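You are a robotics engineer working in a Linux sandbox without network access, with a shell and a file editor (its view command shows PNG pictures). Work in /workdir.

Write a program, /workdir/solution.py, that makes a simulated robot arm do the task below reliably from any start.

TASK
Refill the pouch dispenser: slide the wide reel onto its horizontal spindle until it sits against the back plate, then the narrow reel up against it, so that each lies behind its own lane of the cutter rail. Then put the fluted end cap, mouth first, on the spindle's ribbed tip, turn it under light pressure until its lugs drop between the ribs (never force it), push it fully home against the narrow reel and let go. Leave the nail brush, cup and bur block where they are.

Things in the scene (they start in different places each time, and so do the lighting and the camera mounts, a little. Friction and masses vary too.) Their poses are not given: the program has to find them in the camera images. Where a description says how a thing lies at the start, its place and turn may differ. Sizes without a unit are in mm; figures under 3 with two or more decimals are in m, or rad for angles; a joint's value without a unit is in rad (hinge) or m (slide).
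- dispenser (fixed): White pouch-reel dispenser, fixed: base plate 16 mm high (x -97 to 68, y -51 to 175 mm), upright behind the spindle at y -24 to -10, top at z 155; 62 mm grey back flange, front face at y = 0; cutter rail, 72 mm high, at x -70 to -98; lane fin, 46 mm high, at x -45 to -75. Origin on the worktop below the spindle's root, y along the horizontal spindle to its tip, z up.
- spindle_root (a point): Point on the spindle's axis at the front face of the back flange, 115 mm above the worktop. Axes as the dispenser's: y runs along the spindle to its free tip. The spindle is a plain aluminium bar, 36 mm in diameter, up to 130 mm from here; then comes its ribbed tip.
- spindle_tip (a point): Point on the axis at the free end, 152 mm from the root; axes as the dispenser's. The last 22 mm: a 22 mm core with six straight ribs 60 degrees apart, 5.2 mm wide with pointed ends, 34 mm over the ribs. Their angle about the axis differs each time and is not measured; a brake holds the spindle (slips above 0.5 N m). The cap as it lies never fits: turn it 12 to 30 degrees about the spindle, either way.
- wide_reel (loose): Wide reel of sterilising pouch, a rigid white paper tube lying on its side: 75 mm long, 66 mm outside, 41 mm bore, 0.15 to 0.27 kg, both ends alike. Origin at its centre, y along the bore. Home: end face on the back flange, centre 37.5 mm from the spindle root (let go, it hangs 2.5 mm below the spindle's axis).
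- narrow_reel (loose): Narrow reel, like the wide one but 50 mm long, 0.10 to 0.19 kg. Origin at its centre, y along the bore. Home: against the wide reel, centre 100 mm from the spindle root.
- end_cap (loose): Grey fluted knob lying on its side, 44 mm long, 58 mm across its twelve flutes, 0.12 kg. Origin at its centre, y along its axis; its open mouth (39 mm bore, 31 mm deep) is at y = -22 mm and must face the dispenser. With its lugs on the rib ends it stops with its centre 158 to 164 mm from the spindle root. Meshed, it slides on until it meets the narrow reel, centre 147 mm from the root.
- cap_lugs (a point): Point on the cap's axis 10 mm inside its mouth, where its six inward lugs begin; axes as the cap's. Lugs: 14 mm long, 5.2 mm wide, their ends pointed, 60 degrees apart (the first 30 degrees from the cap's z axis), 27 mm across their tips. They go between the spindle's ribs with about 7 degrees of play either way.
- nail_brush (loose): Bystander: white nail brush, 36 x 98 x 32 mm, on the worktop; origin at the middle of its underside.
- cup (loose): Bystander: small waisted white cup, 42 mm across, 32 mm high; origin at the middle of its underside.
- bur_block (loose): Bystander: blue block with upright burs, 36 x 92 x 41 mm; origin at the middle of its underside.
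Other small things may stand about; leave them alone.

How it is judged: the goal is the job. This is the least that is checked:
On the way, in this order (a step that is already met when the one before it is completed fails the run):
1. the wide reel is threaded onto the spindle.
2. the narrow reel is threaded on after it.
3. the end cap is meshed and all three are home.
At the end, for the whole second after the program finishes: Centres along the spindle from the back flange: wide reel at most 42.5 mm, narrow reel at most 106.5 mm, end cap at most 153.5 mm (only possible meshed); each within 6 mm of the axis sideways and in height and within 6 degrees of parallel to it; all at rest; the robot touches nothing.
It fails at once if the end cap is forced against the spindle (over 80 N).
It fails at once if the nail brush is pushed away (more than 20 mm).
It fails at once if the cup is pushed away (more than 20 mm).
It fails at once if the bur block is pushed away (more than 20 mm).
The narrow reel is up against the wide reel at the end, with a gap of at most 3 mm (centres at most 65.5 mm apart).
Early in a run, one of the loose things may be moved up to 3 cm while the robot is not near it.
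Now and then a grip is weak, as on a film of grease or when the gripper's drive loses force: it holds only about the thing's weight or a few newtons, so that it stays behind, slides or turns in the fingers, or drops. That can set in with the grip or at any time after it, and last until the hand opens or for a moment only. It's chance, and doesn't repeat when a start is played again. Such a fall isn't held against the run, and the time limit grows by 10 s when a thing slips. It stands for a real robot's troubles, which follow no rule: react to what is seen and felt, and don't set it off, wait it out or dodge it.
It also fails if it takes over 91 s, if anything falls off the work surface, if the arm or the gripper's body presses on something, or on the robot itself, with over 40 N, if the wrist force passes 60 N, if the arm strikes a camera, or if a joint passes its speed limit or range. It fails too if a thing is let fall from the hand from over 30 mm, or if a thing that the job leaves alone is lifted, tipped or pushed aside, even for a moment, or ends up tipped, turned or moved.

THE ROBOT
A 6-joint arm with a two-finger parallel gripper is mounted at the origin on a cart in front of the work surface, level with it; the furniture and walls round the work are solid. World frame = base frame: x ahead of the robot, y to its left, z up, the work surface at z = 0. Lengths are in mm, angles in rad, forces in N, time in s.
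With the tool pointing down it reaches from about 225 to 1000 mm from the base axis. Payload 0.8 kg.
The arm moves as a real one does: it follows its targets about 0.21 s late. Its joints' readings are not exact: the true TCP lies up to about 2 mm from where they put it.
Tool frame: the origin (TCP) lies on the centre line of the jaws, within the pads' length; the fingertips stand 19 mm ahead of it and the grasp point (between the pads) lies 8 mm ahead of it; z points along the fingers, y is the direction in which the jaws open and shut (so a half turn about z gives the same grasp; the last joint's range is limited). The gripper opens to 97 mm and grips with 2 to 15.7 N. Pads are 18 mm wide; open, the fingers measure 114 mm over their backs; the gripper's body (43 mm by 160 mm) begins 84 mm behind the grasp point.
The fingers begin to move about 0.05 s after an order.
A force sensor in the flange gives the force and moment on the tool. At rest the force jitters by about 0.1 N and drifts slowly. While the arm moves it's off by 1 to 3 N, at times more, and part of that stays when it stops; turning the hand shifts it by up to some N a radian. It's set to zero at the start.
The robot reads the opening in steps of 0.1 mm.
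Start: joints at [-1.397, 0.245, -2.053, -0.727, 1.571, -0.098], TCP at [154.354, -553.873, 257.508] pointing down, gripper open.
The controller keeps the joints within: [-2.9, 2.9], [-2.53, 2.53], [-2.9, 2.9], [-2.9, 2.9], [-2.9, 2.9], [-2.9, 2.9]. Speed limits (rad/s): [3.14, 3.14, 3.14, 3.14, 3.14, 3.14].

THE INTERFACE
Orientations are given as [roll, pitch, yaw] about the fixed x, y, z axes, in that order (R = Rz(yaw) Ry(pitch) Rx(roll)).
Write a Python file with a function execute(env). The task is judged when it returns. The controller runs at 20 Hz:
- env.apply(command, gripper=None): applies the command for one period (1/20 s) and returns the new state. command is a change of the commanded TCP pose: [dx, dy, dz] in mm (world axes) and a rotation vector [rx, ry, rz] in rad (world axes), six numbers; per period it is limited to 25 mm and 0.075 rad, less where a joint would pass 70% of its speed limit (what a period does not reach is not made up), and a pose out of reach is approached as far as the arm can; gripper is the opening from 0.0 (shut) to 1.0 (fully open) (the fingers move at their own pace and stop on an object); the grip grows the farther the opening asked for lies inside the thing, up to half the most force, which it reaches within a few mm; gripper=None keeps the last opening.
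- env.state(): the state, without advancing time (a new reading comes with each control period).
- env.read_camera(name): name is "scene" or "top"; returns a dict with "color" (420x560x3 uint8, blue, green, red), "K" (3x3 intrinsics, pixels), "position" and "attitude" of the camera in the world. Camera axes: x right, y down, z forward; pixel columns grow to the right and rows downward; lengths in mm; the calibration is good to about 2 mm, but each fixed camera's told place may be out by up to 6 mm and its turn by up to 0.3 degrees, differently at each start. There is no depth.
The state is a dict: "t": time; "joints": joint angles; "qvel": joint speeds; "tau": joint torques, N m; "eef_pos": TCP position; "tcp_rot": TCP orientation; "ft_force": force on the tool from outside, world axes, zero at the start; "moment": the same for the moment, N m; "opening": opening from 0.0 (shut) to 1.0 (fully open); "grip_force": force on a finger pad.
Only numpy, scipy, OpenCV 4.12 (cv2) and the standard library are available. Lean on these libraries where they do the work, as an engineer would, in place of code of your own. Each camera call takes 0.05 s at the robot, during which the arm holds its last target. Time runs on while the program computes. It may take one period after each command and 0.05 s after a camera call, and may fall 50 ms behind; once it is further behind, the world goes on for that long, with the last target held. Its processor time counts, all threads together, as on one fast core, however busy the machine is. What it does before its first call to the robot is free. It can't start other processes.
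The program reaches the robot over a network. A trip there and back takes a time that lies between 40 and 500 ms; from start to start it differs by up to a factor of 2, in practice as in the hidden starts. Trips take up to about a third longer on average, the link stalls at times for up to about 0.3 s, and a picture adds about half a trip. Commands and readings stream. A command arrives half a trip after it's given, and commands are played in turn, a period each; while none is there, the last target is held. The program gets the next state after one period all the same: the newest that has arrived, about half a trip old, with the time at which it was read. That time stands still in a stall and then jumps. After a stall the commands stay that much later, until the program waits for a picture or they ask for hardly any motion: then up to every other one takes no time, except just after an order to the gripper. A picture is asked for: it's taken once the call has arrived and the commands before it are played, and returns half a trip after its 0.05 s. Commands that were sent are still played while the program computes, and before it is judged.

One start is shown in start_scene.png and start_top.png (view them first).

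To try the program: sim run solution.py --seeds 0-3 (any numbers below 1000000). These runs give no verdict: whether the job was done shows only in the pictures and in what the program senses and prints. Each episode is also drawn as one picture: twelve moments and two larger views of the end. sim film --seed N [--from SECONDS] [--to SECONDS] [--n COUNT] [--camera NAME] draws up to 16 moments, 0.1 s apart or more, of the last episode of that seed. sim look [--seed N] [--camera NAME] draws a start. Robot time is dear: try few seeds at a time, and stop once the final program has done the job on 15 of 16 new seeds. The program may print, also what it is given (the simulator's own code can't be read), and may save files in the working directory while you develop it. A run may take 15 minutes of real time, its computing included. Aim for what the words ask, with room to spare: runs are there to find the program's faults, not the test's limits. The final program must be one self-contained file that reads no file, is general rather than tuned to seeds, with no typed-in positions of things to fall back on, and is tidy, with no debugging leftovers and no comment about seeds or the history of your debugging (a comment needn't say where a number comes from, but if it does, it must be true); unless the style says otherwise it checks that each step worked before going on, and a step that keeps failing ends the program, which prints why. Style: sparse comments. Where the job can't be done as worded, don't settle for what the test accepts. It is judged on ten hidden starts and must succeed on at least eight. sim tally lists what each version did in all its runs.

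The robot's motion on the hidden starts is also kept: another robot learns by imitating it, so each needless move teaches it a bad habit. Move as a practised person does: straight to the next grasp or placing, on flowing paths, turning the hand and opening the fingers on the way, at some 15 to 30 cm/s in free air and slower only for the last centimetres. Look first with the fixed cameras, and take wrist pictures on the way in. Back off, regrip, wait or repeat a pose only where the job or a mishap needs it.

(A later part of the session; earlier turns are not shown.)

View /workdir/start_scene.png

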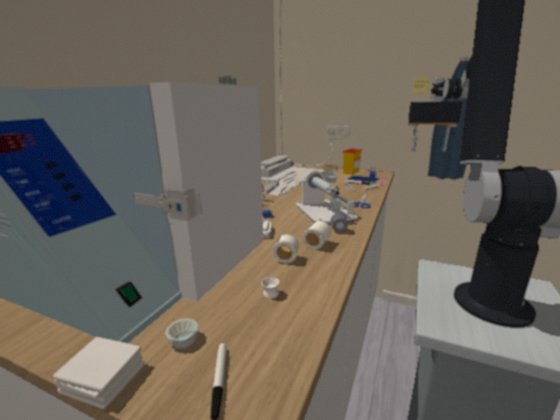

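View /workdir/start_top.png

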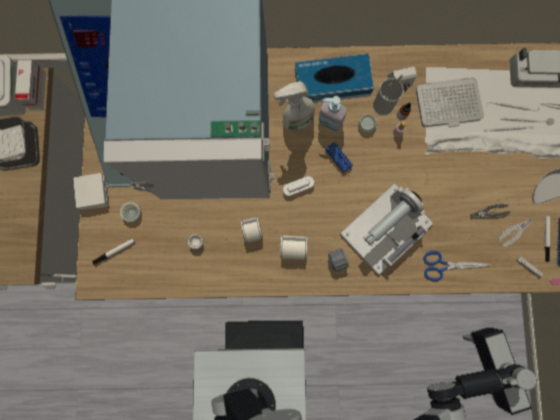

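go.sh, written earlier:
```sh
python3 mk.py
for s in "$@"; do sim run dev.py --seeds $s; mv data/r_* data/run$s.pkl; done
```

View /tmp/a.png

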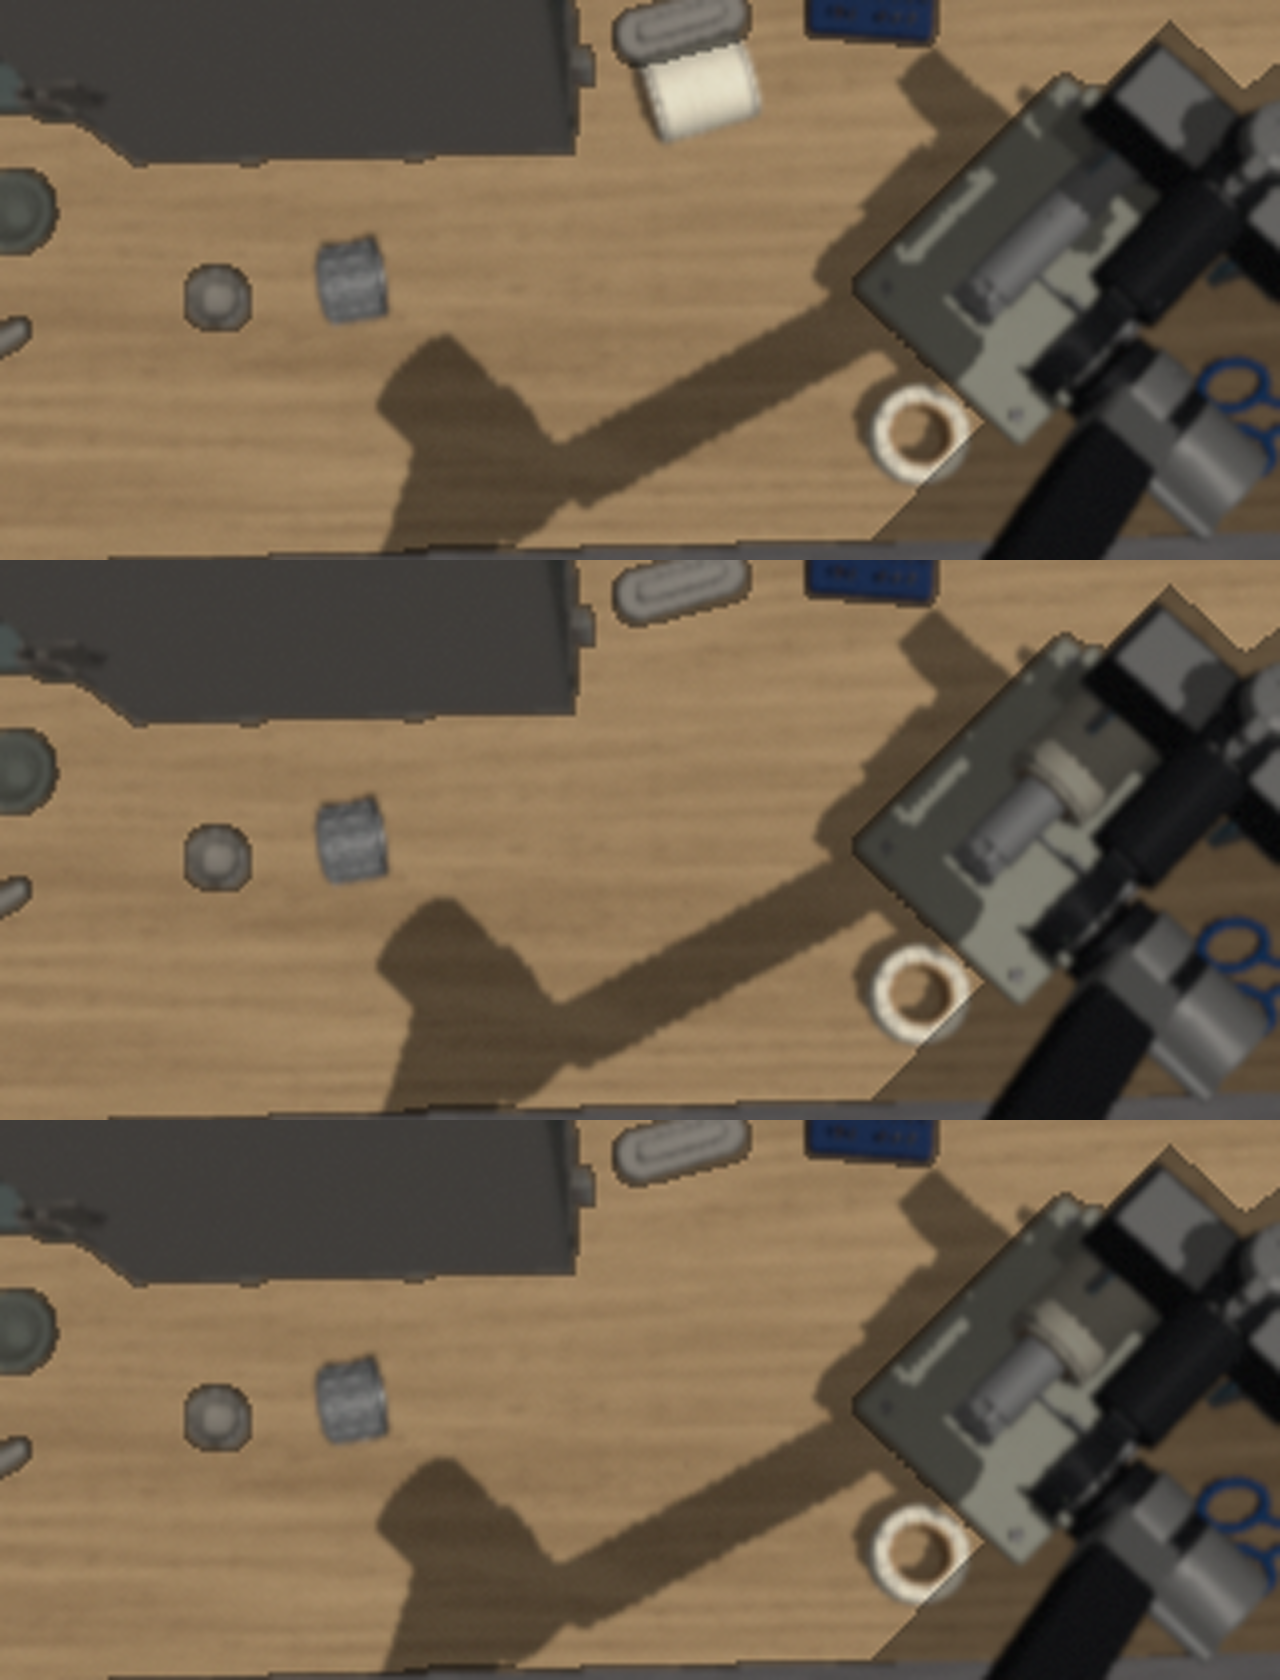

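```bash
cd /workdir && wc -l solution.py && cat -n solution.py | sed -n 1,480p
```

```bash
cd /workdir && cat -n solution.py | sed -n 480,1000p; cat ts.py go.sh mk.py /tmp/h.py
```

```text
891 solution.py
     1	"""Refill the pouch dispenser: the wide reel, the narrow reel and the end cap go onto the spindle.
     2	
     3	Lengths in mm, angles in rad. A thing's pose is (x, y, yaw) on the worktop, with its y axis along
     4	the bore or spindle. The hand's pose is (x, y, z, roll, pitch, yaw).
     5	"""
     6	from collections import namedtuple
     7	from itertools import product
     8	
     9	import cv2
    10	import numpy as np
    11	from scipy.interpolate import BSpline
    12	from scipy.optimize import least_squares
    13	from scipy.spatial.transform import Rotation
    14	
    15	cv2.setNumThreads(1)
    16	
    17	Part = namedtuple("Part", "name length radius home")
    18	Grasp = namedtuple("Grasp", "pose ahead opening room")  # ahead: from the TCP to the part's centre
    19	
    20	WIDE = Part("wide reel", 75.0, 33.0, 37.5)
    21	NARROW = Part("narrow reel", 50.0, 33.0, 100.0)
    22	CAP = Part("end cap", 44.0, 29.0, 147.0)
    23	PARTS = (WIDE, NARROW, CAP)
    24	
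    25	PLATE = (-97.0, 68.0, -51.0, 175.0)
    26	PLATE_TOP = 16.0
    27	AXIS = 115.0
    28	TIP = 152.0
    29	
    30	START = np.array([154.354, -553.873, 257.508, 0.0, 0.0, np.pi / 2 - 1.299])  # the arm's target at the start
    31	STROKE = 97.0
    32	LID = (20.2, 75.2, -152.3)  # light top of the gripper's body: half sizes and tool z
    33	LEVER = 0.16  # m from the force sensor to a held part
    34	SEARCH = (270.0, 750.0, -560.0, 380.0)
    35	DT = 0.05
    36	UP = np.array([0.0, 0.0, 1.0])
    37	
    38	
    39	class Mishap(Exception):
    40	    """A step went wrong and may be tried again."""
    41	
    42	
    43	class WeakGrip(Mishap):
    44	    """The grip has faded, but the part is still in its place between the fingers."""
    45	
    46	
    47	class Reversed(Mishap):
    48	    """The cap is held with its mouth to the rear."""
    49	
    50	
    51	class Abort(Exception):
    52	    """The job cannot go on."""
    53	
    54	
    55	# Geometry
    56	
    57	def turn(yaw):
    58	    c, s = np.cos(yaw), np.sin(yaw)
    59	    return np.array([[c, -s, 0.0], [s, c, 0.0], [0.0, 0.0, 1.0]])
    60	
    61	
    62	def placed(points, pose):
    63	    return np.asarray(points, float) @ turn(pose[2]).T + [pose[0], pose[1], 0.0]
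    64	
    65	
    66	def local(points, pose):
    67	    return (points - np.array([pose[0], pose[1], 0.0])) @ turn(pose[2])
    68	
    69	
    70	def tool(hand):
    71	    """Orientation of a hand pose; at zero roll and pitch the fingers point down, astride an axis at its yaw."""
    72	    return Rotation.from_euler("xyz", hand[..., 3:] + [np.pi, 0, -np.pi / 2])
    73	
    74	
    75	def hand_at(centre, yaw, roll=0.0, pitch=0.0, ahead=0.0):
    76	    hand = np.r_[centre, roll, pitch, yaw]
    77	    hand[:3] -= tool(hand).apply([0, 0, ahead])
    78	    return hand
    79	
    80	
    81	def raised(hand, height):
    82	    return hand + np.multiply.outer(height, [0, 0, 1, 0, 0, 0])
    83	
    84	
    85	def lattice(*axes):
    86	    return np.stack(np.meshgrid(*axes), -1).reshape(-1, 3).astype(float)
    87	
    88	
    89	def tube(radius, y0, y1, z):
    90	    a, y = np.meshgrid(np.arange(0, 2 * np.pi, np.pi / 8), np.linspace(y0, y1, int((y1 - y0) / 12) + 2))
    91	    return np.c_[radius * np.sin(a.ravel()), y.ravel(), z + radius * np.cos(a.ravel())]
    92	
    93	
    94	def shell(part, pose, margin=0.0):
    95	    half = part.length / 2 + margin
    96	    return placed(tube(part.radius + margin, -half, half, part.radius), pose)
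    97	
    98	
    99	def rectangle(x0, x1, y0, y1, z, count):
   100	    """Points along the four sides, and their outward normals."""
   101	    u = np.linspace(0.08, 0.92, count)
   102	    xs, ys = x0 + (x1 - x0) * u, y0 + (y1 - y0) * u
   103	    points = [(x, y, z) for x in (x0, x1) for y in ys] + [(x, y, z) for y in (y0, y1) for x in xs]
   104	    return np.array(points), np.repeat([[-1.0, 0, 0], [1, 0, 0], [0, -1, 0], [0, 1, 0]], count, 0)
   105	
   106	
   107	def lying_outline(part, pose, eye):
   108	    """Flanks and upper rims of a lying part seen from above, and their outward normals."""
   109	    eye, radius = local(eye, pose), part.radius - 0.5
   110	    u, one = np.linspace(-0.8, 0.8, 10), np.ones(10)
   111	    lean = np.arctan2(eye[0], eye[2] - part.radius)
   112	    angle = lean + np.r_[-one * np.pi / 2, one * np.pi / 2, np.arcsin(u), np.arcsin(u)]
   113	    y = np.r_[0.9 * u, 0.9 * u, -one, one] * part.length / 2
   114	    points = np.c_[radius * np.sin(angle), y, part.radius + radius * np.cos(angle)]
   115	    return points, np.repeat([[-1.0, 0, 0], [1, 0, 0], [0, -1, 0], [0, 1, 0]], 10, 0)
   116	
   117	
   118	# Vision
   119	
   120	def sample(image, pixels):
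   121	    flat = pixels.reshape(-1, pixels.shape[-2], 2).astype(np.float32)
   122	    return cv2.remap(image, flat, None, cv2.INTER_LINEAR).reshape(pixels.shape[:-1] + image.shape[2:])
   123	
   124	
   125	def ground(window, z, cell):
   126	    x, y = np.meshgrid(np.arange(*window[:2], cell), np.arange(*window[2:], cell))
   127	    return np.dstack([x, y, np.full_like(x, z)])
   128	
   129	
   130	def match(own, solid, size, yaws, window, cell, border=0):
   131	    """Pose of the shape best filled by `own` and least bordered by `solid`: a rectangle, or a disc if one size."""
   132	    half = int(np.linalg.norm(size) / 2 / cell) + 4
   133	    x, y = np.meshgrid(*[np.arange(-half, half + 1) * cell] * 2)
   134	    inner, found = slice(border, -border or None), []
   135	    for yaw in yaws:
   136	        c, s = np.cos(yaw), np.sin(yaw)
   137	        if len(size) == 1:
   138	            out = (np.hypot(x, y) - size[0] / 2) / cell
   139	        else:
   140	            out = np.maximum(abs(c * x + s * y) - size[0] / 2, abs(c * y - s * x) - size[1] / 2) / cell
   141	        inside, rim = np.clip(0.5 - out, 0, 1), np.clip(1.5 - abs(out - 2), 0, 1)
   142	        score = cv2.filter2D(own, -1, inside / inside.sum(), borderType=cv2.BORDER_CONSTANT)
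   143	        score -= cv2.filter2D(solid, -1, rim / rim.sum(), borderType=cv2.BORDER_CONSTANT)
   144	        _, peak, _, (i, j) = cv2.minMaxLoc(score[inner, inner])
   145	        found.append((peak, window[0] + (border + i) * cell, window[2] + (border + j) * cell, yaw))
   146	    return np.array(max(found)[1:])
   147	
   148	
   149	class Camera:
   150	    """Pinhole camera whose told pose is corrected from sightings of the hand."""
   151	
   152	    def __init__(self, shot):
   153	        self.K = np.asarray(shot["K"])
   154	        self.size = shot["color"].shape[:2]
   155	        self.told = np.asarray(shot["position"]), Rotation.from_euler("xyz", shot["attitude"])
   156	        self.sightings = []
   157	        self.adjust(np.zeros(6))
   158	
   159	    def adjust(self, error):
   160	        """The error is in standard deviations of the told place and turn."""
   161	        self.position = self.told[0] + 3.0 * error[:3]
   162	        self.R = (Rotation.from_rotvec(np.radians(0.13) * error[3:]) * self.told[1]).as_matrix()
   163	
   164	    def project(self, points):
   165	        q = (points - self.position) @ self.R @ self.K.T
   166	        return q[..., :2] / q[..., 2:]
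   167	
   168	    def locate(self, pixels, z):
   169	        rays = np.c_[pixels, np.ones(len(pixels))] @ np.linalg.inv(self.K).T @ self.R.T
   170	        return self.position + rays * ((z - self.position[2]) / rays[:, 2])[:, None]
   171	
   172	    def learn(self, point, pixel, spread):
   173	        self.sightings.append(np.r_[point, pixel, spread])
   174	        seen = np.array(self.sightings)
   175	
   176	        def misfit(error):
   177	            self.adjust(error)
   178	            return np.r_[((self.project(seen[:, :3]) - seen[:, 3:5]) / seen[:, 5:]).ravel(), error]
   179	
   180	        self.adjust(least_squares(misfit, np.zeros(6), method="lm").x)
   181	
   182	    def outside(self, solids):
   183	        """Mask of the pixels that none of these convex solids covers."""
   184	        mask = np.ones(self.size, np.uint8)
   185	        for solid in solids:
   186	            cv2.fillConvexPoly(mask, cv2.convexHull(self.project(solid).round().astype(np.int32)), 0)
   187	        return mask
   188	
   189	    def unobstructed(self, position, rotation):
   190	        body = rotation.apply(lattice([-28, 28], [-87, 87], [LID[2], -76])) + position
   191	        fingers = rotation.apply(lattice([-13, 13], [-60, 60], [-76, 19])) + position
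   192	        wrist = rotation.apply([0, 0, -190]) + position
   193	        heading = turn(np.arctan2(wrist[1], wrist[0]) - np.arcsin(55 / np.hypot(*wrist[:2])))
   194	        link = lattice([-190, 26], [-32, 32], [-30, 40]) @ heading.T + wrist
   195	        forearm = lattice([-400, -110], [-120, 10], [-30, 150]) @ heading.T + wrist
   196	        return self.outside([body, fingers, link, forearm])
   197	
   198	
   199	class View:
   200	    """One picture. Wood keeps its blue-to-red ratio in any shade, so `pale` and `neutral` are zero on it."""
   201	
   202	    def __init__(self, camera, shot, state):
   203	        self.camera = camera
   204	        self.hand = state["eef_pos"], Rotation.from_euler("xyz", state["tcp_rot"])
   205	        color = shot["color"].astype(np.float32)
   206	        blue, _, red = cv2.split(color)
   207	        worktop = sample(color, camera.project(ground(SEARCH, 0.0, 15.0))).reshape(-1, 3)
   208	        wood = np.median(worktop[worktop[:, 0] < 0.78 * worktop[:, 2]], axis=0)
   209	        ratio = wood[0] / wood[2]
   210	        self.pale = (blue - ratio * red) / (wood[2] - wood[0])
   211	        self.neutral = (blue / (red + 1) - ratio) / (1 - ratio)
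   212	        self.light = cv2.cvtColor(color, cv2.COLOR_BGR2GRAY) / wood.mean()
   213	
   214	    def edges(self, field, points, normals, reach):
   215	        """The steepest outward drop of the field near each point: pixel, direction, offset and size."""
   216	        start = self.camera.project(points)
   217	        across = self.camera.project(points + normals) - start
   218	        across /= np.linalg.norm(across, axis=1, keepdims=True)
   219	        steps = np.arange(-reach - 1, reach + 1.1, 0.25)
   220	        profile = sample(field, start[:, None] + steps[:, None] * across[:, None])
   221	        drop = profile[:, :-6] - profile[:, 6:]
   222	        best = drop[:, 1:-1].argmax(1) + 1
   223	        a, b, c = (drop[np.arange(len(drop)), best + k] for k in (-1, 0, 1))
   224	        return start, across, steps[best + 3] + 0.125 * np.clip((c - a) / np.maximum(2 * b - a - c, 1e-6), -1, 1), b
   225	
   226	    def fit(self, outline, pose, reach, contrast, visible=None, least=0.4):
   227	        """Refine a pose on the edges of `pale`; also returns the share that fits, of `least` of the outline or more."""
   228	        for pixels in (reach, 2.0, 1.5):
   229	            points, normals = outline(pose)
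   230	            start, across, offset, size = self.edges(self.pale, placed(points, pose), normals @ turn(pose[2]).T, pixels)
   231	            seen = np.ones(len(points)) if visible is None else sample(visible, start)
   232	            weight, guess = seen * np.clip(size / contrast - 1, 0, 1), pose
   233	
   234	            def misfit(p):
   235	                return ((self.camera.project(placed(points, p)) - start) * across).sum(1) - offset
   236	
   237	            pose = least_squares(lambda p: np.r_[weight * misfit(p), 0.02 * (p - guess)], guess, loss="cauchy",
   238	                                 f_scale=0.5, x_scale=[1, 1, 0.02], xtol=1e-5, ftol=1e-3).x
   239	        return pose, np.sum(weight * np.exp(-misfit(pose) ** 2)) / max(seen.sum(), least * len(seen))
   240	
   241	    def find_dispenser(self):
   242	        solid = np.float32(sample(self.neutral, self.camera.project(ground(SEARCH, PLATE_TOP, 6.0))) > 0.3)
   243	        x, y, yaw = match(solid, solid, np.diff(PLATE)[::2], np.radians(np.arange(0, 180, 5)), SEARCH, 6.0)
   244	        root = [-np.mean(PLATE[:2]), -np.mean(PLATE[2:]), 0]
   245	        poses = [np.r_[placed(root, (x, y, a))[:2], a] for a in (yaw, yaw - np.pi)]
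   246	        flange = [(31 * np.sin(a), -4, AXIS + 31 * np.cos(a)) for a in np.linspace(-0.9, 0.9, 13)]
   247	        pose = min(poses, key=lambda p: sample(self.light, self.camera.project(placed(flange, p))).mean())
   248	        points, normals = rectangle(*PLATE, PLATE_TOP, 40)
   249	        x, y = points[:, 0], points[:, 1]
   250	        bare = (x == PLATE[1]) | (y == PLATE[3]) | ((x < -70) & ((y < -20) | (y > TIP)))
   251	        pose, quality = self.fit(lambda _: (points[bare], normals[bare]), pose, 4.0, 0.08)
   252	        return pose if quality > 0.6 else None
   253	
   254	    def patches(self, part, window, height, visible):
   255	        """Maps of what has this part's colour and of what is not wood; hidden places count for a little."""
   256	        pixels = self.camera.project(ground(window, height, 3.0))
   257	        neutral, light, seen = (sample(f, pixels) for f in (self.neutral, self.light, visible))
   258	        solid = neutral > 0.3
   259	        own = solid & (neutral < 2) & ((light < 1.2) if part is CAP else (light > 0.4))
   260	        return np.float32(np.where(seen, own, 0.4)), np.float32(np.where(seen, solid, 0.3))
   261	
   262	    def find_lying(self, part, free, near=None):
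   263	        """Pose of a part that lies in the `free` pixels, close to `near` or anywhere; None if it isn't seen."""
   264	        if near is None:
   265	            window, border, least = SEARCH, 0, 0.8
   266	            yaws, flips = np.radians(np.arange(-90, 90, 15)), (0, np.pi / 2)
   267	        else:
   268	            window, border, least = (near[0] - 96, near[0] + 97, near[1] - 96, near[1] + 97), 18, 0.4
   269	            yaws, flips = near[2] + np.radians(np.arange(-30, 31, 10)), (0,)
   270	        visible = self.camera.unobstructed(*self.hand) & free
   271	        rough = match(*self.patches(part, window, part.radius + 10, visible),
   272	                      (2 * part.radius + 1, part.length + 3), yaws, window, 3.0, border)
   273	        fits = [self.fit(lambda p: lying_outline(part, p, self.camera.position), rough + [0, 0, flip],
   274	                         3.0, 0.04, visible, least) for flip in flips]
   275	        pose, quality = max(fits, key=lambda f: f[1])
   276	        print("  find", part.name, pose.round(2), round(quality, 2))  #D
   277	        return pose if quality > 0.72 else None
   278	
   279	    def find_standing(self, part, free):
   280	        visible = self.camera.unobstructed(*self.hand) & free
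   281	        own, solid = self.patches(part, SEARCH, part.length, visible)
   282	        rough = match(own, solid, (2 * part.radius,), (0,), SEARCH, 3.0)
   283	        normals = np.array([turn(a)[0] for a in np.arange(0, 2 * np.pi, np.pi / 20)])
   284	        pose, quality = self.fit(lambda _: (part.radius * normals + part.length * UP, normals), rough,
   285	                                 3.0, 0.04, visible, 0.8)
   286	        print("  stand", part.name, pose.round(2), round(quality, 2))  #D
   287	        return pose if quality > 0.75 else None
   288	
   289	    def sight_lid(self, spread):
   290	        """Correct the camera's pose from the gripper's lid, seen from above."""
   291	        position, rotation = self.hand
   292	        points, normals = rectangle(-LID[0], LID[0], -LID[1], LID[1], LID[2], 24)
   293	        ends = abs(points[:, 1]) > 30
   294	        outline = rotation.apply(points[ends]) + position[2] * UP, rotation.apply(normals[ends])
   295	        pose, quality = self.fit(lambda _: outline, np.r_[position[:2], 0], 5.5, 0.1)
   296	        print("  lid", (pose - np.r_[position[:2], 0]).round(2), round(quality, 2))  #D
   297	        if quality > 0.45:
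   298	            centre = rotation.apply([0, 0, LID[2]]) + position
   299	            self.camera.learn(centre, self.camera.project(centre + np.r_[pose[:2] - position[:2], 0]), spread)
   300	
   301	    def sight_body(self):
   302	        """Correct the camera's pose from the gripper's black body, seen from the side."""
   303	        position, rotation = self.hand
   304	        eye = rotation.inv().apply(self.camera.position - position)
   305	        near, dark = 21.5 * np.sign(eye[0]), -np.minimum(self.light, 0.8)
   306	        lines = [(lattice([near], np.r_[-70:-29:4, 30:71:4], [LID[2]]), [0, 0, -1])]
   307	        lines += [(lattice([-near if side * eye[1] > 80 else near], [77 * side], range(-142, -104, 4)), [0, side, 0])
   308	                  for side in (-1, 1)]
   309	        found = [self.edges(dark, rotation.apply(points) + position, rotation.apply(out), 6.0) for points, out in lines]
   310	        shift = np.linalg.lstsq([f[1].mean(0) for f in found], [np.median(f[2]) for f in found], rcond=None)[0]
   311	        centre = rotation.apply([0, 0, -120]) + position
   312	        self.camera.learn(centre, self.camera.project(centre) + shift, 0.3)
   313	
   314	    def end_face(self, part, centre, yaw):
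   315	        """Find the near end of a part: a brown bore in a white ring, or the light disc that closes the cap.
   316	
   317	        Returns its apparent offset (sideways, up), what 1 mm along the axis adds to that, and the match.
   318	        """
   319	        frame = turn(yaw)
   320	        face = centre + frame[:, 1] * part.length / 2
   321	        eye = (self.camera.position - face) @ frame
   322	        outward = -eye[[0, 2]] / eye[1]
   323	        x, z = np.meshgrid(np.arange(-48.0, 49), np.arange(-48.0, 49))
   324	        pixels = self.camera.project(face + np.dstack([x, 0 * x, z]) @ frame.T)
   325	        x, z = x[18:-18, 18:-18], z[18:-18, 18:-18]
   326	        r = np.hypot(x, z)
   327	        if part is CAP:
   328	            patch, template, mask = sample(self.light, pixels), r < 11.5, r < 19
   329	        else:
   330	            through = np.hypot(x + outward[0] * part.length, z + outward[1] * part.length) < 25
   331	            patch, template, mask = sample(self.neutral, pixels), r > 20.5, (r < 29) & ~(through & (r < 25))
   332	        score = cv2.matchTemplate(patch, cv2.GaussianBlur(np.float32(template), (0, 0), 2.5), cv2.TM_CCOEFF_NORMED,
   333	                                  mask=np.float32(mask))
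   334	        _, peak, _, place = cv2.minMaxLoc(np.nan_to_num(score, posinf=0, neginf=0))
   335	        return np.array(place) - 18.0, outward, peak
   336	
   337	    def clutter(self, fixed, dispenser):
   338	        """Obstacle points for what stands on the worktop besides the job's things; big things count as tall."""
   339	        grid = ground(SEARCH, 10.0, 6.0)
   340	        solid = sample(fixed, self.camera.project(grid))
   341	        _, labels, stats, _ = cv2.connectedComponentsWithStats(solid)
   342	        floor = np.isin(labels, labels[:, 0])
   343	        plate = labels == labels.flat[np.linalg.norm(local(grid, dispenser) - [0, 80, 10], axis=2).argmin()]
   344	        border = (solid > cv2.erode(solid, None)) & ~floor & ~plate
   345	        tall = border & (stats[labels, cv2.CC_STAT_AREA] > 400)
   346	        return np.vstack([grid[border] + 25 * UP] + [grid[tall] + z * UP for z in range(70, 320, 60)])
   347	
   348	
   349	# Motion
   350	
   351	def route(start, via, goal, span=(0.0, 1.0), speed=280.0, landing=280.0):
   352	    """Hand poses, one a period, along a spline from rest to rest; the hand turns over `span` of the way."""
   353	    control = np.array([start[:3], *via, goal[:3]])
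   354	    k = min(2, len(control) - 1)
   355	    knots = np.r_[[0] * k, np.linspace(0, 1, len(control) - k + 1), [1] * k]
   356	    curve = BSpline(knots, control, k)(np.linspace(0, 1, 160))
   357	    way = np.r_[0, np.cumsum(np.linalg.norm(np.diff(curve, axis=0), axis=1) + 1e-6)]
   358	    poses = np.c_[curve, start[3:] + np.outer(np.interp(way / way[-1], span, [0, 1]), goal[3:] - start[3:])]
   359	    limit = np.interp(way[-1] - way[1:], [25, 70], [min(landing, speed), speed])
   360	    turning = np.linalg.norm(np.diff(poses[:, 3:], axis=0), axis=1) / 1.2
   361	    effort = np.r_[0, np.cumsum(np.maximum(np.diff(way) / limit, turning))]
   362	    ramp = min(0.3, np.sqrt(0.3 * effort[-1]))
   363	    t = np.linspace(0, effort[-1] + ramp, int((effort[-1] + ramp) / DT) + 3)
   364	    pace = np.minimum(np.minimum(t, t[-1] - t), ramp)
   365	    done = np.cumsum(pace[1:] + pace[:-1])
   366	    return np.column_stack([np.interp(done * effort[-1] / done[-1], effort, c) for c in poses.T])
   367	
   368	
   369	def clearance(path, opening, obstacles):
   370	    """Least distance of fingers, body and wrist from the obstacles along a path; 0 if the tips reach the worktop."""
   371	    positions, frames = path[:, :3], tool(path).as_matrix()
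   372	    side = np.broadcast_to(opening, len(path)) / 2
   373	    tips = positions[:, 2] + 19 * frames[:, 2, 2] - (side + 9) * abs(frames[:, 2, 1]) - 9 * abs(frames[:, 2, 0])
   374	    if tips.min() < 2.5:
   375	        return 0.0
   376	    swept = np.vstack([positions, positions - 220 * frames[:, :, 2]])[:, :2]
   377	    close = ((obstacles[:, :2] > swept.min(0) - 110) & (obstacles[:, :2] < swept.max(0) + 110)).all(1)
   378	    x, y, z = ((obstacles[close] - positions[:, None]) @ frames).transpose(2, 0, 1)
   379	    x, y = abs(x), abs(y)
   380	    boxes = ((x - 9, abs(y - side[:, None] - 4.5) - 4.5, abs(z + 30) - 49),
   381	             (x - 21.5, y - 80, abs(z + 115) - 39), (x - 25, y - 25, abs(z + 190) - 40))
   382	    return np.sqrt(min(sum(np.maximum(d, 0) ** 2 for d in box).min(initial=900) for box in boxes))
   383	
   384	
   385	class Arm:
   386	    def __init__(self, env):
   387	        self.env = env
   388	        self.history = [env.state()]
   389	        self.target = START
   390	        self.jaws = STROKE
   391	
   392	    @property
   393	    def state(self):
   394	        return self.history[-1]
   395	
   396	    @property
   397	    def opening(self):
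   398	        return self.state["opening"] * STROKE
   399	
   400	    def note(self, state):
   401	        if state["t"] > self.state["t"]:
   402	            self.history.append(state)
   403	
   404	    def force(self, readings):
   405	        return np.mean([s["ft_force"] for s in self.history[-readings:]], axis=0)
   406	
   407	    def thrust(self, readings=1):
   408	        """Force against the held part along its axis, taken from the moment, which jitters far less."""
   409	        moments = [Rotation.from_euler("xyz", s["tcp_rot"]).inv().apply(s["moment"]) for s in self.history[-readings:]]
   410	        return -np.mean(moments, axis=0)[1] / LEVER
   411	
   412	    def bumped(self):
   413	        return self.force(1)[2] - self.force(12)[2] > 7
   414	
   415	    def step(self, target, jaws=None):
   416	        swing = tool(target) * tool(self.target).inv()
   417	        order = None if jaws is None or jaws == self.jaws else jaws / STROKE
   418	        self.note(self.env.apply(np.r_[target[:3] - self.target[:3], swing.as_rotvec()], order))
   419	        self.target, self.jaws = target, self.jaws if jaws is None else jaws
   420	
   421	    def hold(self, seconds, jaws=None):
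   422	        for _ in range(round(seconds / DT)):
   423	            self.step(self.target, jaws)
   424	
   425	    def follow(self, path, jaws=None, stop=None):
   426	        """Returns whether the end of the path was reached."""
   427	        for target, opening in zip(path, np.broadcast_to(jaws, len(path))):
   428	            self.step(target, opening)
   429	            if stop and stop():
   430	                return False
   431	        return True
   432	
   433	    def glide(self, via, goal, jaws=None, stop=None, **options):
   434	        return self.follow(route(self.target, via, goal, **options), jaws, stop)
   435	
   436	    def grip(self):
   437	        self.hold(0.25)
   438	        self.hold(0.35, 0.0)
   439	
   440	    def picture(self, name):
   441	        shot = self.env.read_camera(name)
   442	        self.note(self.env.state())
   443	        return shot
   444	
   445	
   446	# The job
   447	
   448	class Job:
   449	    def __init__(self, env):
   450	        self.arm = Arm(env)
   451	        self.cameras = {}
   452	        view = self.look("top")
   453	        self.top = view.camera
   454	        self.dispenser = view.find_dispenser()
   455	        if self.dispenser is None:
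   456	            raise Abort("the dispenser is not in view")
   457	        self.lying = {}  # poses of the parts that are not yet on the spindle
   458	        for part in PARTS:
   459	            pose = view.find_lying(part, self.beside(self.lying, 2))
   460	            if pose is None:
   461	                raise Abort(f"the {part.name} is not in view")
   462	            self.lying[part] = pose
   463	        fixed = cv2.dilate(np.uint8(view.neutral > 0.3) & self.beside(self.lying, 7), None)
   464	        self.bare = 1 - fixed
   465	        self.clutter = view.clutter(fixed, self.dispenser)
   466	        self.fresh = set()  # parts that need no further look
   467	        self.grasp = None
   468	        self.trim = np.zeros(3)
   469	
   470	    def look(self, name):
   471	        shot = self.arm.picture(name)
   472	        if name not in self.cameras:
   473	            self.cameras[name] = Camera(shot)
   474	        return View(self.cameras[name], shot, self.arm.state)
   475	
   476	    def beside(self, parts, margin):
   477	        return self.top.outside(shell(part, self.lying[part], margin) for part in parts)
   478	
   479	    def calibrate(self, view, spread):
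   480	        """Correct the top camera on the hand, and with it the place of all that it has seen."""
```

```text
   480	        """Correct the top camera on the hand, and with it the place of all that it has seen."""
   481	        marks = np.vstack([placed([[0, TIP, PLATE_TOP], [0, 0, PLATE_TOP]], self.dispenser),
   482	                           [[*pose[:2], part.radius] for part, pose in self.lying.items()], self.clutter])
   483	        pixels = self.top.project(marks)
   484	        view.sight_lid(spread)
   485	        tip, root, *rest = self.top.locate(pixels, marks[:, 2])
   486	        self.dispenser = np.r_[root[:2], np.arctan2(root[0] - tip[0], tip[1] - root[1])]
   487	        self.lying = {part: np.r_[place[:2], pose[2]] for (part, pose), place in zip(self.lying.items(), rest)}
   488	        self.clutter = np.reshape(rest[len(self.lying):], (-1, 3))
   489	
   490	    def exposure(self, part, position, rotation):
   491	        """The share of a part's outline that the top camera sees past the hand."""
   492	        pose = self.lying[part]
   493	        outline = placed(lying_outline(part, pose, self.top.position)[0], pose)
   494	        return sample(self.top.unobstructed(position, rotation), self.top.project(outline)).mean()
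   495	
   496	    def track(self, view, part):
   497	        """Find a part again close to where it was. Returns how far it has moved, or None."""
   498	        before = self.lying[part]
   499	        pose = view.find_lying(part, self.bare, before)
   500	        if pose is None:
   501	            return None
   502	        moved = np.linalg.norm((pose - before) * [1, 1, 30])
   503	        if moved > 4 or self.exposure(part, *view.hand) > 0.9:
   504	            self.lying[part] = pose
   505	        return moved
   506	
   507	    def survey(self, view, parts):
   508	        self.fresh = {p for p in parts if self.exposure(p, *view.hand) > 0.9 and self.track(view, p) is not None}
   509	
   510	    def obstacles(self, wanted, held=False):
   511	        fixed = [tube(18, 0, TIP, AXIS), lattice(range(-40, 41, 10), [-24, -10], [100, 130, 155]),
   512	                 lattice([-98, -84, -70], range(-20, 165, 10), [40, 72]), rectangle(*PLATE, PLATE_TOP, 20)[0]]
   513	        fixed += [tube(p.radius, p.home - p.length / 2, p.home + p.length / 2, AXIS)
   514	                  for p in PARTS if p not in self.lying]
   515	        loose = [shell(p, pose, -5 if p is wanted else 0) for p, pose in self.lying.items()
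   516	                 if not (held and p is wanted)]
   517	        return np.vstack([placed(np.vstack(fixed), self.dispenser), self.clutter] + loose)
   518	
   519	    def plan_grasp(self, part, obstacles):
   520	        """Upright, wide open and as deep as the worktop allows, unless the neighbours forbid it."""
   521	        x, y, yaw = self.lying[part]
   522	        lowest = np.arctan2(y, x) - np.radians(75)  # keeps the last joint in range
   523	        yaw = (yaw - lowest) % np.pi + lowest
   524	        for room, roll, spare in product((10, 4), np.radians([0, 10, -10, 20, -20]), (26, 18, 11)):
   525	            opening = 2 * part.radius + spare
   526	            ahead = 19 - (part.radius - 7 - (opening / 2 + 9) * abs(np.sin(roll))) / np.cos(roll)
   527	            pose = hand_at([x, y, part.radius], yaw, roll, ahead=min(ahead, 9))
   528	            if clearance(raised(pose, np.arange(0, 121, 20)), opening, obstacles) > room:
   529	                return Grasp(pose, min(ahead, 9), opening, room - 1)
   530	        raise Abort(f"the {part.name} lies where the hand cannot take it")
   531	
   532	    def ways(self, goal, landing):
   533	        """Arcs from here to the goal, the shortest first; a landing comes straight down over its last stretch."""
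   534	        here = self.arm.target
   535	        if landing and np.linalg.norm(goal[:2] - here[:2]) < 5:
   536	            yield route(here, [], goal, landing=130.0)
   537	        on_spindle = local(here[:3], self.dispenser)[1] < 170 and 100 < here[2] < 130
   538	        out, options = placed([0, 200, 0], self.dispenser)[:2], []
   539	        heights = max(goal[2], 108), 150, 190, 240
   540	        for z, share, pull in product(heights, (0.5, 1) if on_spindle else (0,), (0, 45)):
   541	            leave = here[:2] + share * (out - here[:2])
   542	            via = [np.r_[leave, z]] if on_spindle or here[2] < 90 else []
   543	            if pull or not landing:
   544	                via.append(np.r_[0.25 * leave + 0.75 * goal[:2] - [pull, 0], z])
   545	            if landing:
   546	                via += [np.r_[goal[:2], z], goal[:3] + 45 * UP]
   547	            options.append((np.linalg.norm(np.diff([here[:3], *via, goal[:3]], axis=0), axis=1).sum(), via))
   548	        spans = ((0.3, 0.75), (0.5, 0.75)) if on_spindle or here[2] < 90 else ((0, 0.6),)
   549	        for (_, via), span in product(sorted(options, key=lambda o: o[0]), spans):
   550	            yield route(here, via, goal, span if landing else (span[0], 1), landing=130.0 if landing else 280.0)
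   551	
   552	    def reach(self, goal, opening, room, obstacles, landing):
   553	        """The first clear way to the goal, with the fingers' openings along it, or None."""
   554	        for path in self.ways(goal, landing):
   555	            jaws = np.where(np.arange(len(path)) < 0.45 * len(path), max(self.arm.jaws, opening), opening)
   556	            if clearance(path[::2], jaws[::2], obstacles) > min(room, clearance(path[:1], jaws[0], obstacles) - 1):
   557	                return path, jaws
   558	        return None
   559	
   560	    def look_closely(self, part):
   561	        """Come in just far enough along the part's axis to leave it in view, and see where it lies now."""
   562	        arm, obstacles, first = self.arm, self.obstacles(part), not self.top.sightings
   563	        pose, _, opening, room = self.plan_grasp(part, obstacles)
   564	        rotation = tool(pose)
   565	        spots = [raised(pose, h) + np.r_[rotation.apply([s, 0, 0]), 0, 0, 0]
   566	                 for s in range(-105, 106, 15) for h in (78, 110, 150)]
   567	        spots.sort(key=lambda s: np.linalg.norm((s - arm.target)[:3]) + 2 * np.linalg.norm(s - pose))
   568	        # Early on the part may yet be moved, so the look is from close by; later a full view matters more.
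   569	        plans = (self.reach(spot, opening, room, obstacles, False)
   570	                 for share, spot in product((0.52,) if first else (0.9, 0.52), spots)
   571	                 if self.exposure(part, spot[:3], rotation) > share
   572	                 and clearance(np.linspace(spot, raised(pose, spot[2] - pose[2]), 6), opening, obstacles) > room)
   573	        plan = next(filter(None, plans), None)
   574	        if plan is None:
   575	            return
   576	        arm.follow(*plan)
   577	        arm.hold(0.35 if first else 0.1)
   578	        view = self.look("top")
   579	        if first:
   580	            self.calibrate(view, 0.4)
   581	        for _ in range(5):
   582	            moved = self.track(view, part)
   583	            if moved is None:
   584	                return
   585	            if moved <= 4:
   586	                break
   587	            view = self.look("top")  # it may still be moving
   588	        self.fresh.add(part)
   589	
   590	    def search(self, part):
   591	        """Stand clear and look over the whole worktop until the part is seen at rest."""
   592	        arm, yaw = self.arm, self.dispenser[2]
   593	        arm.glide([np.r_[arm.target[:2], 215]], hand_at(placed([-40, 40, 215], self.dispenser), yaw), STROKE,
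   594	                  span=(0.3, 1))
   595	        before = None
   596	        for _ in range(10):
   597	            arm.hold(0.15)
   598	            view = self.look("top")
   599	            self.survey(view, [p for p in self.lying if p is not part])
   600	            free = self.bare & self.beside(self.fresh, 5)
   601	            lying = view.find_lying(part, free)
   602	            pose = view.find_standing(part, free) if lying is None else lying
   603	            if pose is not None and before is not None and np.linalg.norm(pose[:2] - before[:2]) < 1.5:
   604	                self.lying[part] = pose
   605	                return self.lay_down(part) if lying is None else self.fresh.add(part)
   606	            before = pose
   607	        raise Abort(f"the {part.name} is nowhere to be seen on the open worktop")
   608	
   609	    def lay_down(self, part):
   610	        """Take a standing part with the hand leaning one way and set it down leaning the other."""
   611	        arm, place, opening = self.arm, self.lying[part][:2], 2 * part.radius + 26
   612	        obstacles = self.obstacles(part, held=True)
   613	        low = obstacles[obstacles[:, 2] < 90, :2]
   614	        for shift, turned, lean in product((0, 70, 140, -70), np.radians([0, 30, -30]), np.radians([45, -45])):
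   615	            spot, yaw = place + [0, shift], np.arctan2(place[1], place[0]) + turned
   616	            take = hand_at([*place, part.length / 2], yaw, pitch=lean, ahead=6)
   617	            give = hand_at([*spot, part.radius + 1], yaw, pitch=-lean, ahead=6)
   618	            swing = route(take, [take[:3] + 70 * UP, give[:3] + 70 * UP], give, (0.2, 0.8), 150.0, 80.0)
   619	            crowded = np.linalg.norm(low - spot, axis=1).min() < part.length / 2 + 25
   620	            if not crowded and clearance(np.vstack([swing[::2], raised(give, 100)]), opening, obstacles) > 6:
   621	                plan = self.reach(take, opening, 6, obstacles, True)
   622	                if plan:
   623	                    break
   624	        else:
   625	            raise Abort(f"the {part.name} stands on end where the hand cannot take it")
   626	        arm.follow(*plan)
   627	        arm.grip()
   628	        arm.follow(swing, stop=lambda: self.empty(part))
   629	        arm.hold(0.3)
   630	        arm.hold(0.3, opening)
   631	        arm.glide([arm.target[:3] + 60 * UP], hand_at([*spot, 120], yaw), span=(0.3, 1))
   632	        self.lying[part] = np.r_[spot, yaw]
   633	
   634	    def pick(self, part):
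   635	        arm = self.arm
   636	        for find in (self.look_closely, self.search, self.look_closely):
   637	            if part not in self.fresh:
   638	                find(part)
   639	        if part not in self.fresh:
   640	            raise Mishap("it is not where it was laid down")
   641	        self.fresh.clear()
   642	        self.trim[:] = 0
   643	        obstacles = self.obstacles(part)
   644	        pose, _, opening, room = self.grasp = self.plan_grasp(part, obstacles)
   645	        plan = self.reach(pose, opening, room, obstacles, True) or self.reach(pose, opening, 2, obstacles, True)
   646	        if plan is None:
   647	            raise Abort(f"there is no clear way to the {part.name}")
   648	        if not arm.follow(*plan, stop=arm.bumped):
   649	            arm.glide([], np.r_[arm.state["eef_pos"] + 50 * UP, arm.target[3:]])
   650	            raise Mishap("a finger met something on the way down")
   651	        arm.grip()
   652	
   653	    def on_axis(self, y, roll=0.0):
   654	        """The hand pose that holds the part on the spindle's axis, its centre at y."""
   655	        centre = placed(self.trim + [0, y, AXIS], self.dispenser)
   656	        return hand_at(centre, self.dispenser[2], roll, ahead=self.grasp.ahead)
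   657	
   658	    @staticmethod
   659	    def gate(part):
   660	        return TIP + part.length / 2 + 10
   661	
   662	    def depth(self):
   663	        return local(self.arm.state["eef_pos"], self.dispenser)[1]
   664	
   665	    def empty(self, part):
   666	        return self.arm.opening < part.radius
   667	
   668	    def feel_grip(self, part, firm=True):
   669	        if self.arm.opening < 2 * part.radius - 1.2:
   670	            raise Mishap("it slid out between the fingertips")
   671	        recent = self.arm.history[-3:]
   672	        if firm and all(s["opening"] * STROKE < 2 * part.radius + 1 and s["grip_force"] < 7.4 for s in recent):
   673	            raise WeakGrip("the grip is weak")
   674	
   675	    def check_grip(self, part):
   676	        """Look whether the part still sits squarely in the fingers, and allow for a slight sag."""
   677	        view = self.look("scene")
   678	        view.sight_body()
   679	        position, rotation = view.hand
   680	        centre = position + rotation.apply([0, 0, self.grasp.ahead])
   681	        (aside, up), outward, quality = view.end_face(part, centre, self.dispenser[2])
   682	        # The jaws centre the part sideways, so a sideways look means that it sits forward or back.
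   683	        back = aside * outward[0] / (outward[0] ** 2 + 0.1)
   684	        sag = back * outward[1] - up
   685	        print("  grip", aside, up, round(back, 1), round(sag, 1), round(quality, 2), round(self.arm.state["t"], 1))  #D
   686	        self.feel_grip(part)
   687	        if part is CAP and quality < 0.88:
   688	            raise Reversed("its closed end is not to the rear")
   689	        if quality < 0.85 or abs(aside) > 4.5 or abs(sag) > (3.5 if part is CAP else 4.5):
   690	            raise Mishap("it has shifted in the fingers")
   691	        self.grasp = self.grasp._replace(ahead=self.grasp.ahead + 0.8 * (sag - np.clip(sag, -0.7, 0.7)))
   692	
   693	    def carry(self, part):
   694	        arm, obstacles = self.arm, self.obstacles(part, held=True)
   695	        here, goal = arm.target[:3], self.on_axis(self.gate(part))
   696	        behind = self.on_axis(self.gate(part) + 30)[:3] + 8 * UP
   697	        x, y, _ = local(here, self.dispenser)
   698	        detours = [[placed([x, 235, 128], self.dispenser)]] if y < 205 else [[], [np.r_[here[:2] - [45, 30], 128]]]
   699	        paths = [route(arm.target, [here + 50 * UP, np.r_[here[:2], 128], *detour, behind], goal, span)
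   700	                 for detour, span in product(detours, ((0.25, 0.9), (0.5, 0.9)))]
   701	        path = max(paths, key=lambda p: min(clearance(p[::2], 2 * part.radius, obstacles), self.grasp.room))
   702	        for target in [*path, *[goal] * 5]:
   703	            arm.step(target)
   704	            self.feel_grip(part)
   705	        self.check_grip(part)
   706	        if part is not CAP:
   707	            self.calibrate(self.look("top"), 0.15)
   708	        if not self.top.sightings:
   709	            raise Abort("the top camera cannot make out the hand")
   710	
   711	    def back_out(self, part):
   712	        self.arm.glide([], self.on_axis(self.gate(part)), span=(0.7, 1), speed=90.0)
   713	        self.arm.hold(0.3)
   714	
   715	    def slide(self, part, y):
   716	        """Slide a part on from y until it is stopped or should have been. Returns whether it was stopped."""
   717	        arm = self.arm
   718	        zero, roll = arm.thrust(), arm.target[3]
   719	        while y > part.home - 7:
   720	            entering = y - part.length / 2 > 122
   721	            y -= DT * (40 if entering else np.clip(6 * (y - part.home - 1), 14, 110))
   722	            arm.step(self.on_axis(y, roll))
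   723	            self.feel_grip(part, firm=False)
   724	            depth = self.depth()
   725	            if arm.thrust(2) - zero > (3 if depth - part.length / 2 > 126 else 9 if depth > part.home + 6 else 4.5):
   726	                return True
   727	        arm.hold(0.25)
   728	        return arm.thrust() - zero > 4.5
   729	
   730	    def thread(self, part):
   731	        """Returns whether the reel was felt to meet its stop."""
   732	        arm = self.arm
   733	        for retry in (True, False):
   734	            twist = arm.state["moment"][2]
   735	            stopped = self.slide(part, self.gate(part))
   736	            if not stopped or self.depth() <= part.home + 6:
   737	                return stopped
   738	            if retry:
   739	                arm.hold(0.1)
   740	                twist = arm.state["moment"][2] - twist
   741	                self.back_out(part)
   742	                self.check_grip(part)
   743	                self.trim[0] += 2 * np.sign(twist) * (abs(twist) > 0.04)
   744	        raise Mishap("it catches on the spindle")
   745	
   746	    def turn_on(self, roll):
   747	        """Put the cap on turning, keep turning under light pressure until it drops in, and push it home.
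   748	
   749	        Returns True if it met the narrow reel, False if it went in without, None if it would not go in.
   750	        """
   751	        arm, frame, last = self.arm, turn(self.dispenser[2]), max(roll - np.radians(52), np.radians(-62))
   752	        # The turn starts before the lugs touch: the joints take up their friction while the cap is free,
   753	        # and the next gap is then either right here or down the slope of the rib ends.
   754	        for y, turned in np.linspace([self.gate(CAP), 0], [166, np.radians(13.5)], 19)[1:]:
   755	            arm.step(self.on_axis(y, roll - turned))
   756	            self.feel_grip(CAP)
   757	        roll -= turned
   758	        zero, rest = arm.thrust(5), arm.force(5) @ frame
   759	        onward, backward = np.radians([10, 9])  # the turn left, either way, once the lugs are nearly in
   760	        for _ in range(round(10 / DT)):
   761	            push, depth, side = arm.thrust() - zero, self.depth(), arm.force(3) @ frame - rest
   762	            self.feel_grip(CAP, firm=depth > 154)
   763	            if depth < 150 and push > 4.5 or depth < 152 and (push > 8 or y < CAP.home - 7):
   764	                return push > 4.5
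   765	            if push > 9 or roll < last:
   766	                break
   767	            if push < 0.4:  # the sensor's zero shifts as the hand turns
   768	                rest = rest + 0.2 * side
   769	            else:
   770	                side = side * [1, 0, 1] - 0.4 * push * UP
   771	                self.trim = np.clip(self.trim + 0.9 * DT * (side - np.clip(side, -1.3, 1.3)), -2.5, 2.5)
   772	            touch = np.interp(depth, [152, 154, 156], [4, 2.2, 0.7])
   773	            off_centre = depth < 158.5 and np.linalg.norm(side[::2]) > max(push, 1.5)
   774	            if push > touch and depth > 152 and onward > 0 and not off_centre:
   775	                # Feeding faster than the slope allows would tip the cap in the fingers.
   776	                rate, feed = np.radians(12), np.interp(push - touch, [1, 4], [3.8, -1])
   777	                onward -= DT * rate * (depth < 156.5)
   778	            elif push > 5 and depth < 156 and backward > 0:  # the lugs rub on the next ribs
   779	                rate, feed = np.radians(-10), 0.5
   780	                onward, backward = 0, backward + DT * rate
   781	            else:
   782	                rate, feed = np.radians(1.8) * (y > 156), 3.0 if push > touch else 5.5 if depth > 154.5 else 12.0
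   783	            y, roll = y - DT * feed, roll - DT * rate
   784	            arm.step(self.on_axis(y, roll))
   785	        return None
   786	
   787	    def mesh(self):
   788	        as_it_lay = self.grasp.pose[3]
   789	        for roll in (as_it_lay, as_it_lay + np.radians(30 if as_it_lay <= 0 else -30)):
   790	            if roll != as_it_lay:
   791	                self.back_out(CAP)
   792	                self.check_grip(CAP)
   793	            if roll:
   794	                self.arm.glide([], self.on_axis(self.gate(CAP), roll))
   795	            stopped = self.turn_on(roll)
   796	            if stopped is not None:
   797	                return stopped
   798	        raise Mishap("its lugs find no gap")
   799	
   800	    def proud(self, part):
   801	        """How far short of home a part appears to be, from the side."""
   802	        centre = placed([0, part.home, AXIS], self.dispenser)
   803	        offset, outward, quality = self.look("scene").end_face(part, centre, self.dispenser[2])
   804	        print("  proud", offset, round(quality, 2), round(offset @ outward / (outward @ outward), 1), self.depth().round(1))  #D
   805	        return offset @ outward / (outward @ outward) if quality > 0.8 else np.inf
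   806	
   807	    def press_again(self, part):
   808	        """Take a part that is on the spindle afresh and push it home."""
   809	        arm = self.arm
   810	        arm.hold(0.3, 2 * part.radius + 20)
   811	        arm.glide([], self.on_axis(part.home + 5, arm.target[3]), speed=120.0)
   812	        arm.grip()
   813	        arm.hold(0.2)
   814	        return self.slide(part, part.home + 5)
   815	
   816	    def mount(self, part):
   817	        stopped = self.mesh() if part is CAP else self.thread(part)
   818	        if part is CAP:
   819	            behind = self.proud(CAP) + 0.5 * max(self.depth() - CAP.home + 2, 0) > 7.5
   820	        else:
   821	            behind = not stopped and self.proud(part) > 20
   822	        if behind:
   823	            raise Mishap("it stayed behind as the hand went on")
   824	        if not (stopped or self.press_again(part) or self.press_again(part)):
   825	            raise Abort(f"the {part.name} meets no stop")
   826	        self.arm.hold(0.15, 2 * part.radius + 26)
   827	        del self.lying[part]
   828	
   829	    def set_down(self, part, swap_ends):
   830	        """Lower the held part onto the nearest free spot towards where it came from."""
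   831	        arm, obstacles = self.arm, self.obstacles(part, held=True)
   832	        here, came = arm.target, self.grasp.pose + [0, 0, 0, 0, 0, np.pi * swap_ends]
   833	        yaw = np.radians(150) if swap_ends else here[5]
   834	        low = obstacles[obstacles[:, 2] < 90, :2]
   835	        goals = (hand_at([*spot, part.radius], yaw, ahead=self.grasp.ahead)
   836	                 for spot in np.linspace(here[:2], came[:2], 20) if np.linalg.norm(low - spot, axis=1).min() > 62)
   837	        goal = next((g for g in goals if clearance(raised(g, np.array([0, 40, 80])), STROKE, obstacles) > 8), came)
   838	        arm.glide([np.r_[goal[:2], max(here[2], goal[2])]] * 2, goal, span=(0.1, 0.6), speed=220.0, landing=70.0,
   839	                  stop=lambda: self.empty(part) or arm.bumped())
   840	        arm.hold(0.3)
   841	        self.lying[part] = np.r_[(goal[:3] + tool(goal).apply([0, 0, self.grasp.ahead]))[:2], goal[5]]
   842	
   843	    def recover(self, part, mishap):
   844	        """Leave the part on the worktop and the hand open, ready to take it afresh."""
   845	        arm = self.arm
   846	        if arm.jaws > 0:
   847	            return
   848	        if self.depth() < self.gate(part) - 3 and np.hypot(*local(arm.target[:3], self.dispenser)[::2] - [0, AXIS]) < 20:
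   849	            self.back_out(part)
   850	        if not self.empty(part):
   851	            self.set_down(part, isinstance(mishap, Reversed))
   852	        dropped = self.empty(part)
   853	        arm.hold(0.25, 2 * part.radius + 26)
   854	        if dropped and np.linalg.norm(arm.target[:2] - self.lying[part][:2]) > 60:
   855	            self.search(part)
   856	        elif not dropped and isinstance(mishap, WeakGrip):
   857	            self.fresh.add(part)
   858	
   859	    def finish(self):
   860	        arm = self.arm
   861	        arm.hold(0.1)
   862	        arm.glide([self.on_axis(200)[:3]], raised(self.on_axis(240), 75), span=(0.4, 1))
   863	        arm.hold(0.1)
   864	        self.look("top")  #D
   865	        if self.proud(CAP) > 9:
   866	            raise Abort("the end cap has not stayed home")
   867	
   868	    def run(self):
   869	        for part in PARTS:
   870	            for _ in range(5):
   871	                try:
   872	                    self.pick(part)
   873	                    self.carry(part)
   874	                    self.mount(part)
   875	                    break
   876	                except Mishap as mishap:
   877	                    print(f"Trying the {part.name} again: {mishap}.")
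   878	                    self.recover(part, mishap)
   879	            else:
   880	                raise Abort(f"the {part.name} would not go on in five tries")
   881	            if self.lying:
   882	                self.survey(self.look("top"), self.lying)
   883	        self.finish()
   884	
   885	
   886	def execute(env):
   887	    try:
   888	        Job(env).run()
   889	        print("Done: both reels and the end cap are home.")
   890	    except Abort as reason:
   891	        print(f"Stopped: {reason}.")
from solution import *
import pickle
np.set_printoptions(precision=1,suppress=True,linewidth=200)
log,pics=pickle.load(open('data/run14.pkl','rb'))
class E:
    def state(s): return pics[0][3]
    def read_camera(s,n): return pics[0][2]
j=Job(E()); ims=[]
for n,name,sh,s,D,si,k in pics:
    if n=='search' and (26<s['t']<27 or 9<s['t']<10 or s['t']>38):
        v=View(j.top,sh,s); print(s['t'])
        for p in PARTS: v.find_lying(p,j.bare); v.find_standing(p,j.bare)
        ims.append(cv2.resize((sh['color']*(.6+.4*(j.bare&j.top.unobstructed(*v.hand)))[...,None]).astype('u1')[170:310,130:450],None,fx=4,fy=4,interpolation=2))
cv2.imwrite('/tmp/a.png',np.vstack(ims[::2]+ims[-1:]))
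python3 mk.py
for s in "$@"; do sim run dev.py --seeds $s | grep -v "drawn\|1 run\|printed"; mv data/r_* data/run$s.pkl; done
# dev.py = solution + recorder
src=open('solution.py').read()
open('dev.py','w').write(src+'''
_execute=execute; np.set_printoptions(suppress=True)
def execute(env):
    import pickle,time,sys
    log=[];pics=[];jobs=[]
    class Rec:
        def state(s): return env.state()
        def tag(s):
            f=sys._getframe(2)
            while f and not isinstance(f.f_locals.get('self'),Job): f=f.f_back
            j=f.f_locals['self']; jobs[:]=[j]; n=f.f_code.co_name
            if n=='look': n=f.f_back.f_code.co_name
            return n,j
        def apply(s,c,g=None):
            n,j=s.tag(); st=env.apply(c,g); log.append((n,j.arm.target[:3]+c[:3],st,g,j.dispenser)); return st
        def read_camera(s,name):
            p=env.read_camera(name); n,j=s.tag(); pics.append((n,name,p,env.state(),getattr(j,'dispenser',None),list(j.top.sightings) if hasattr(j,'top') else [],len(getattr(j,'lying',[0]*3)))); return p
    try: _execute(Rec())
    finally: pickle.dump((log,pics),open('data/r_%d.pkl'%time.time_ns(),'wb'))
''')
s=open('solution.py').read()
def rep(a,b):
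    global s
    assert s.count(a)>=1,a
    s=s.replace(a,b)
def between(a,b,new):
    global s
    i=s.index(a); k=s.index(b,i); s=s[:i]+new+s[k:]
import atexit; atexit.register(lambda: open('solution.py','w').write(s))
```

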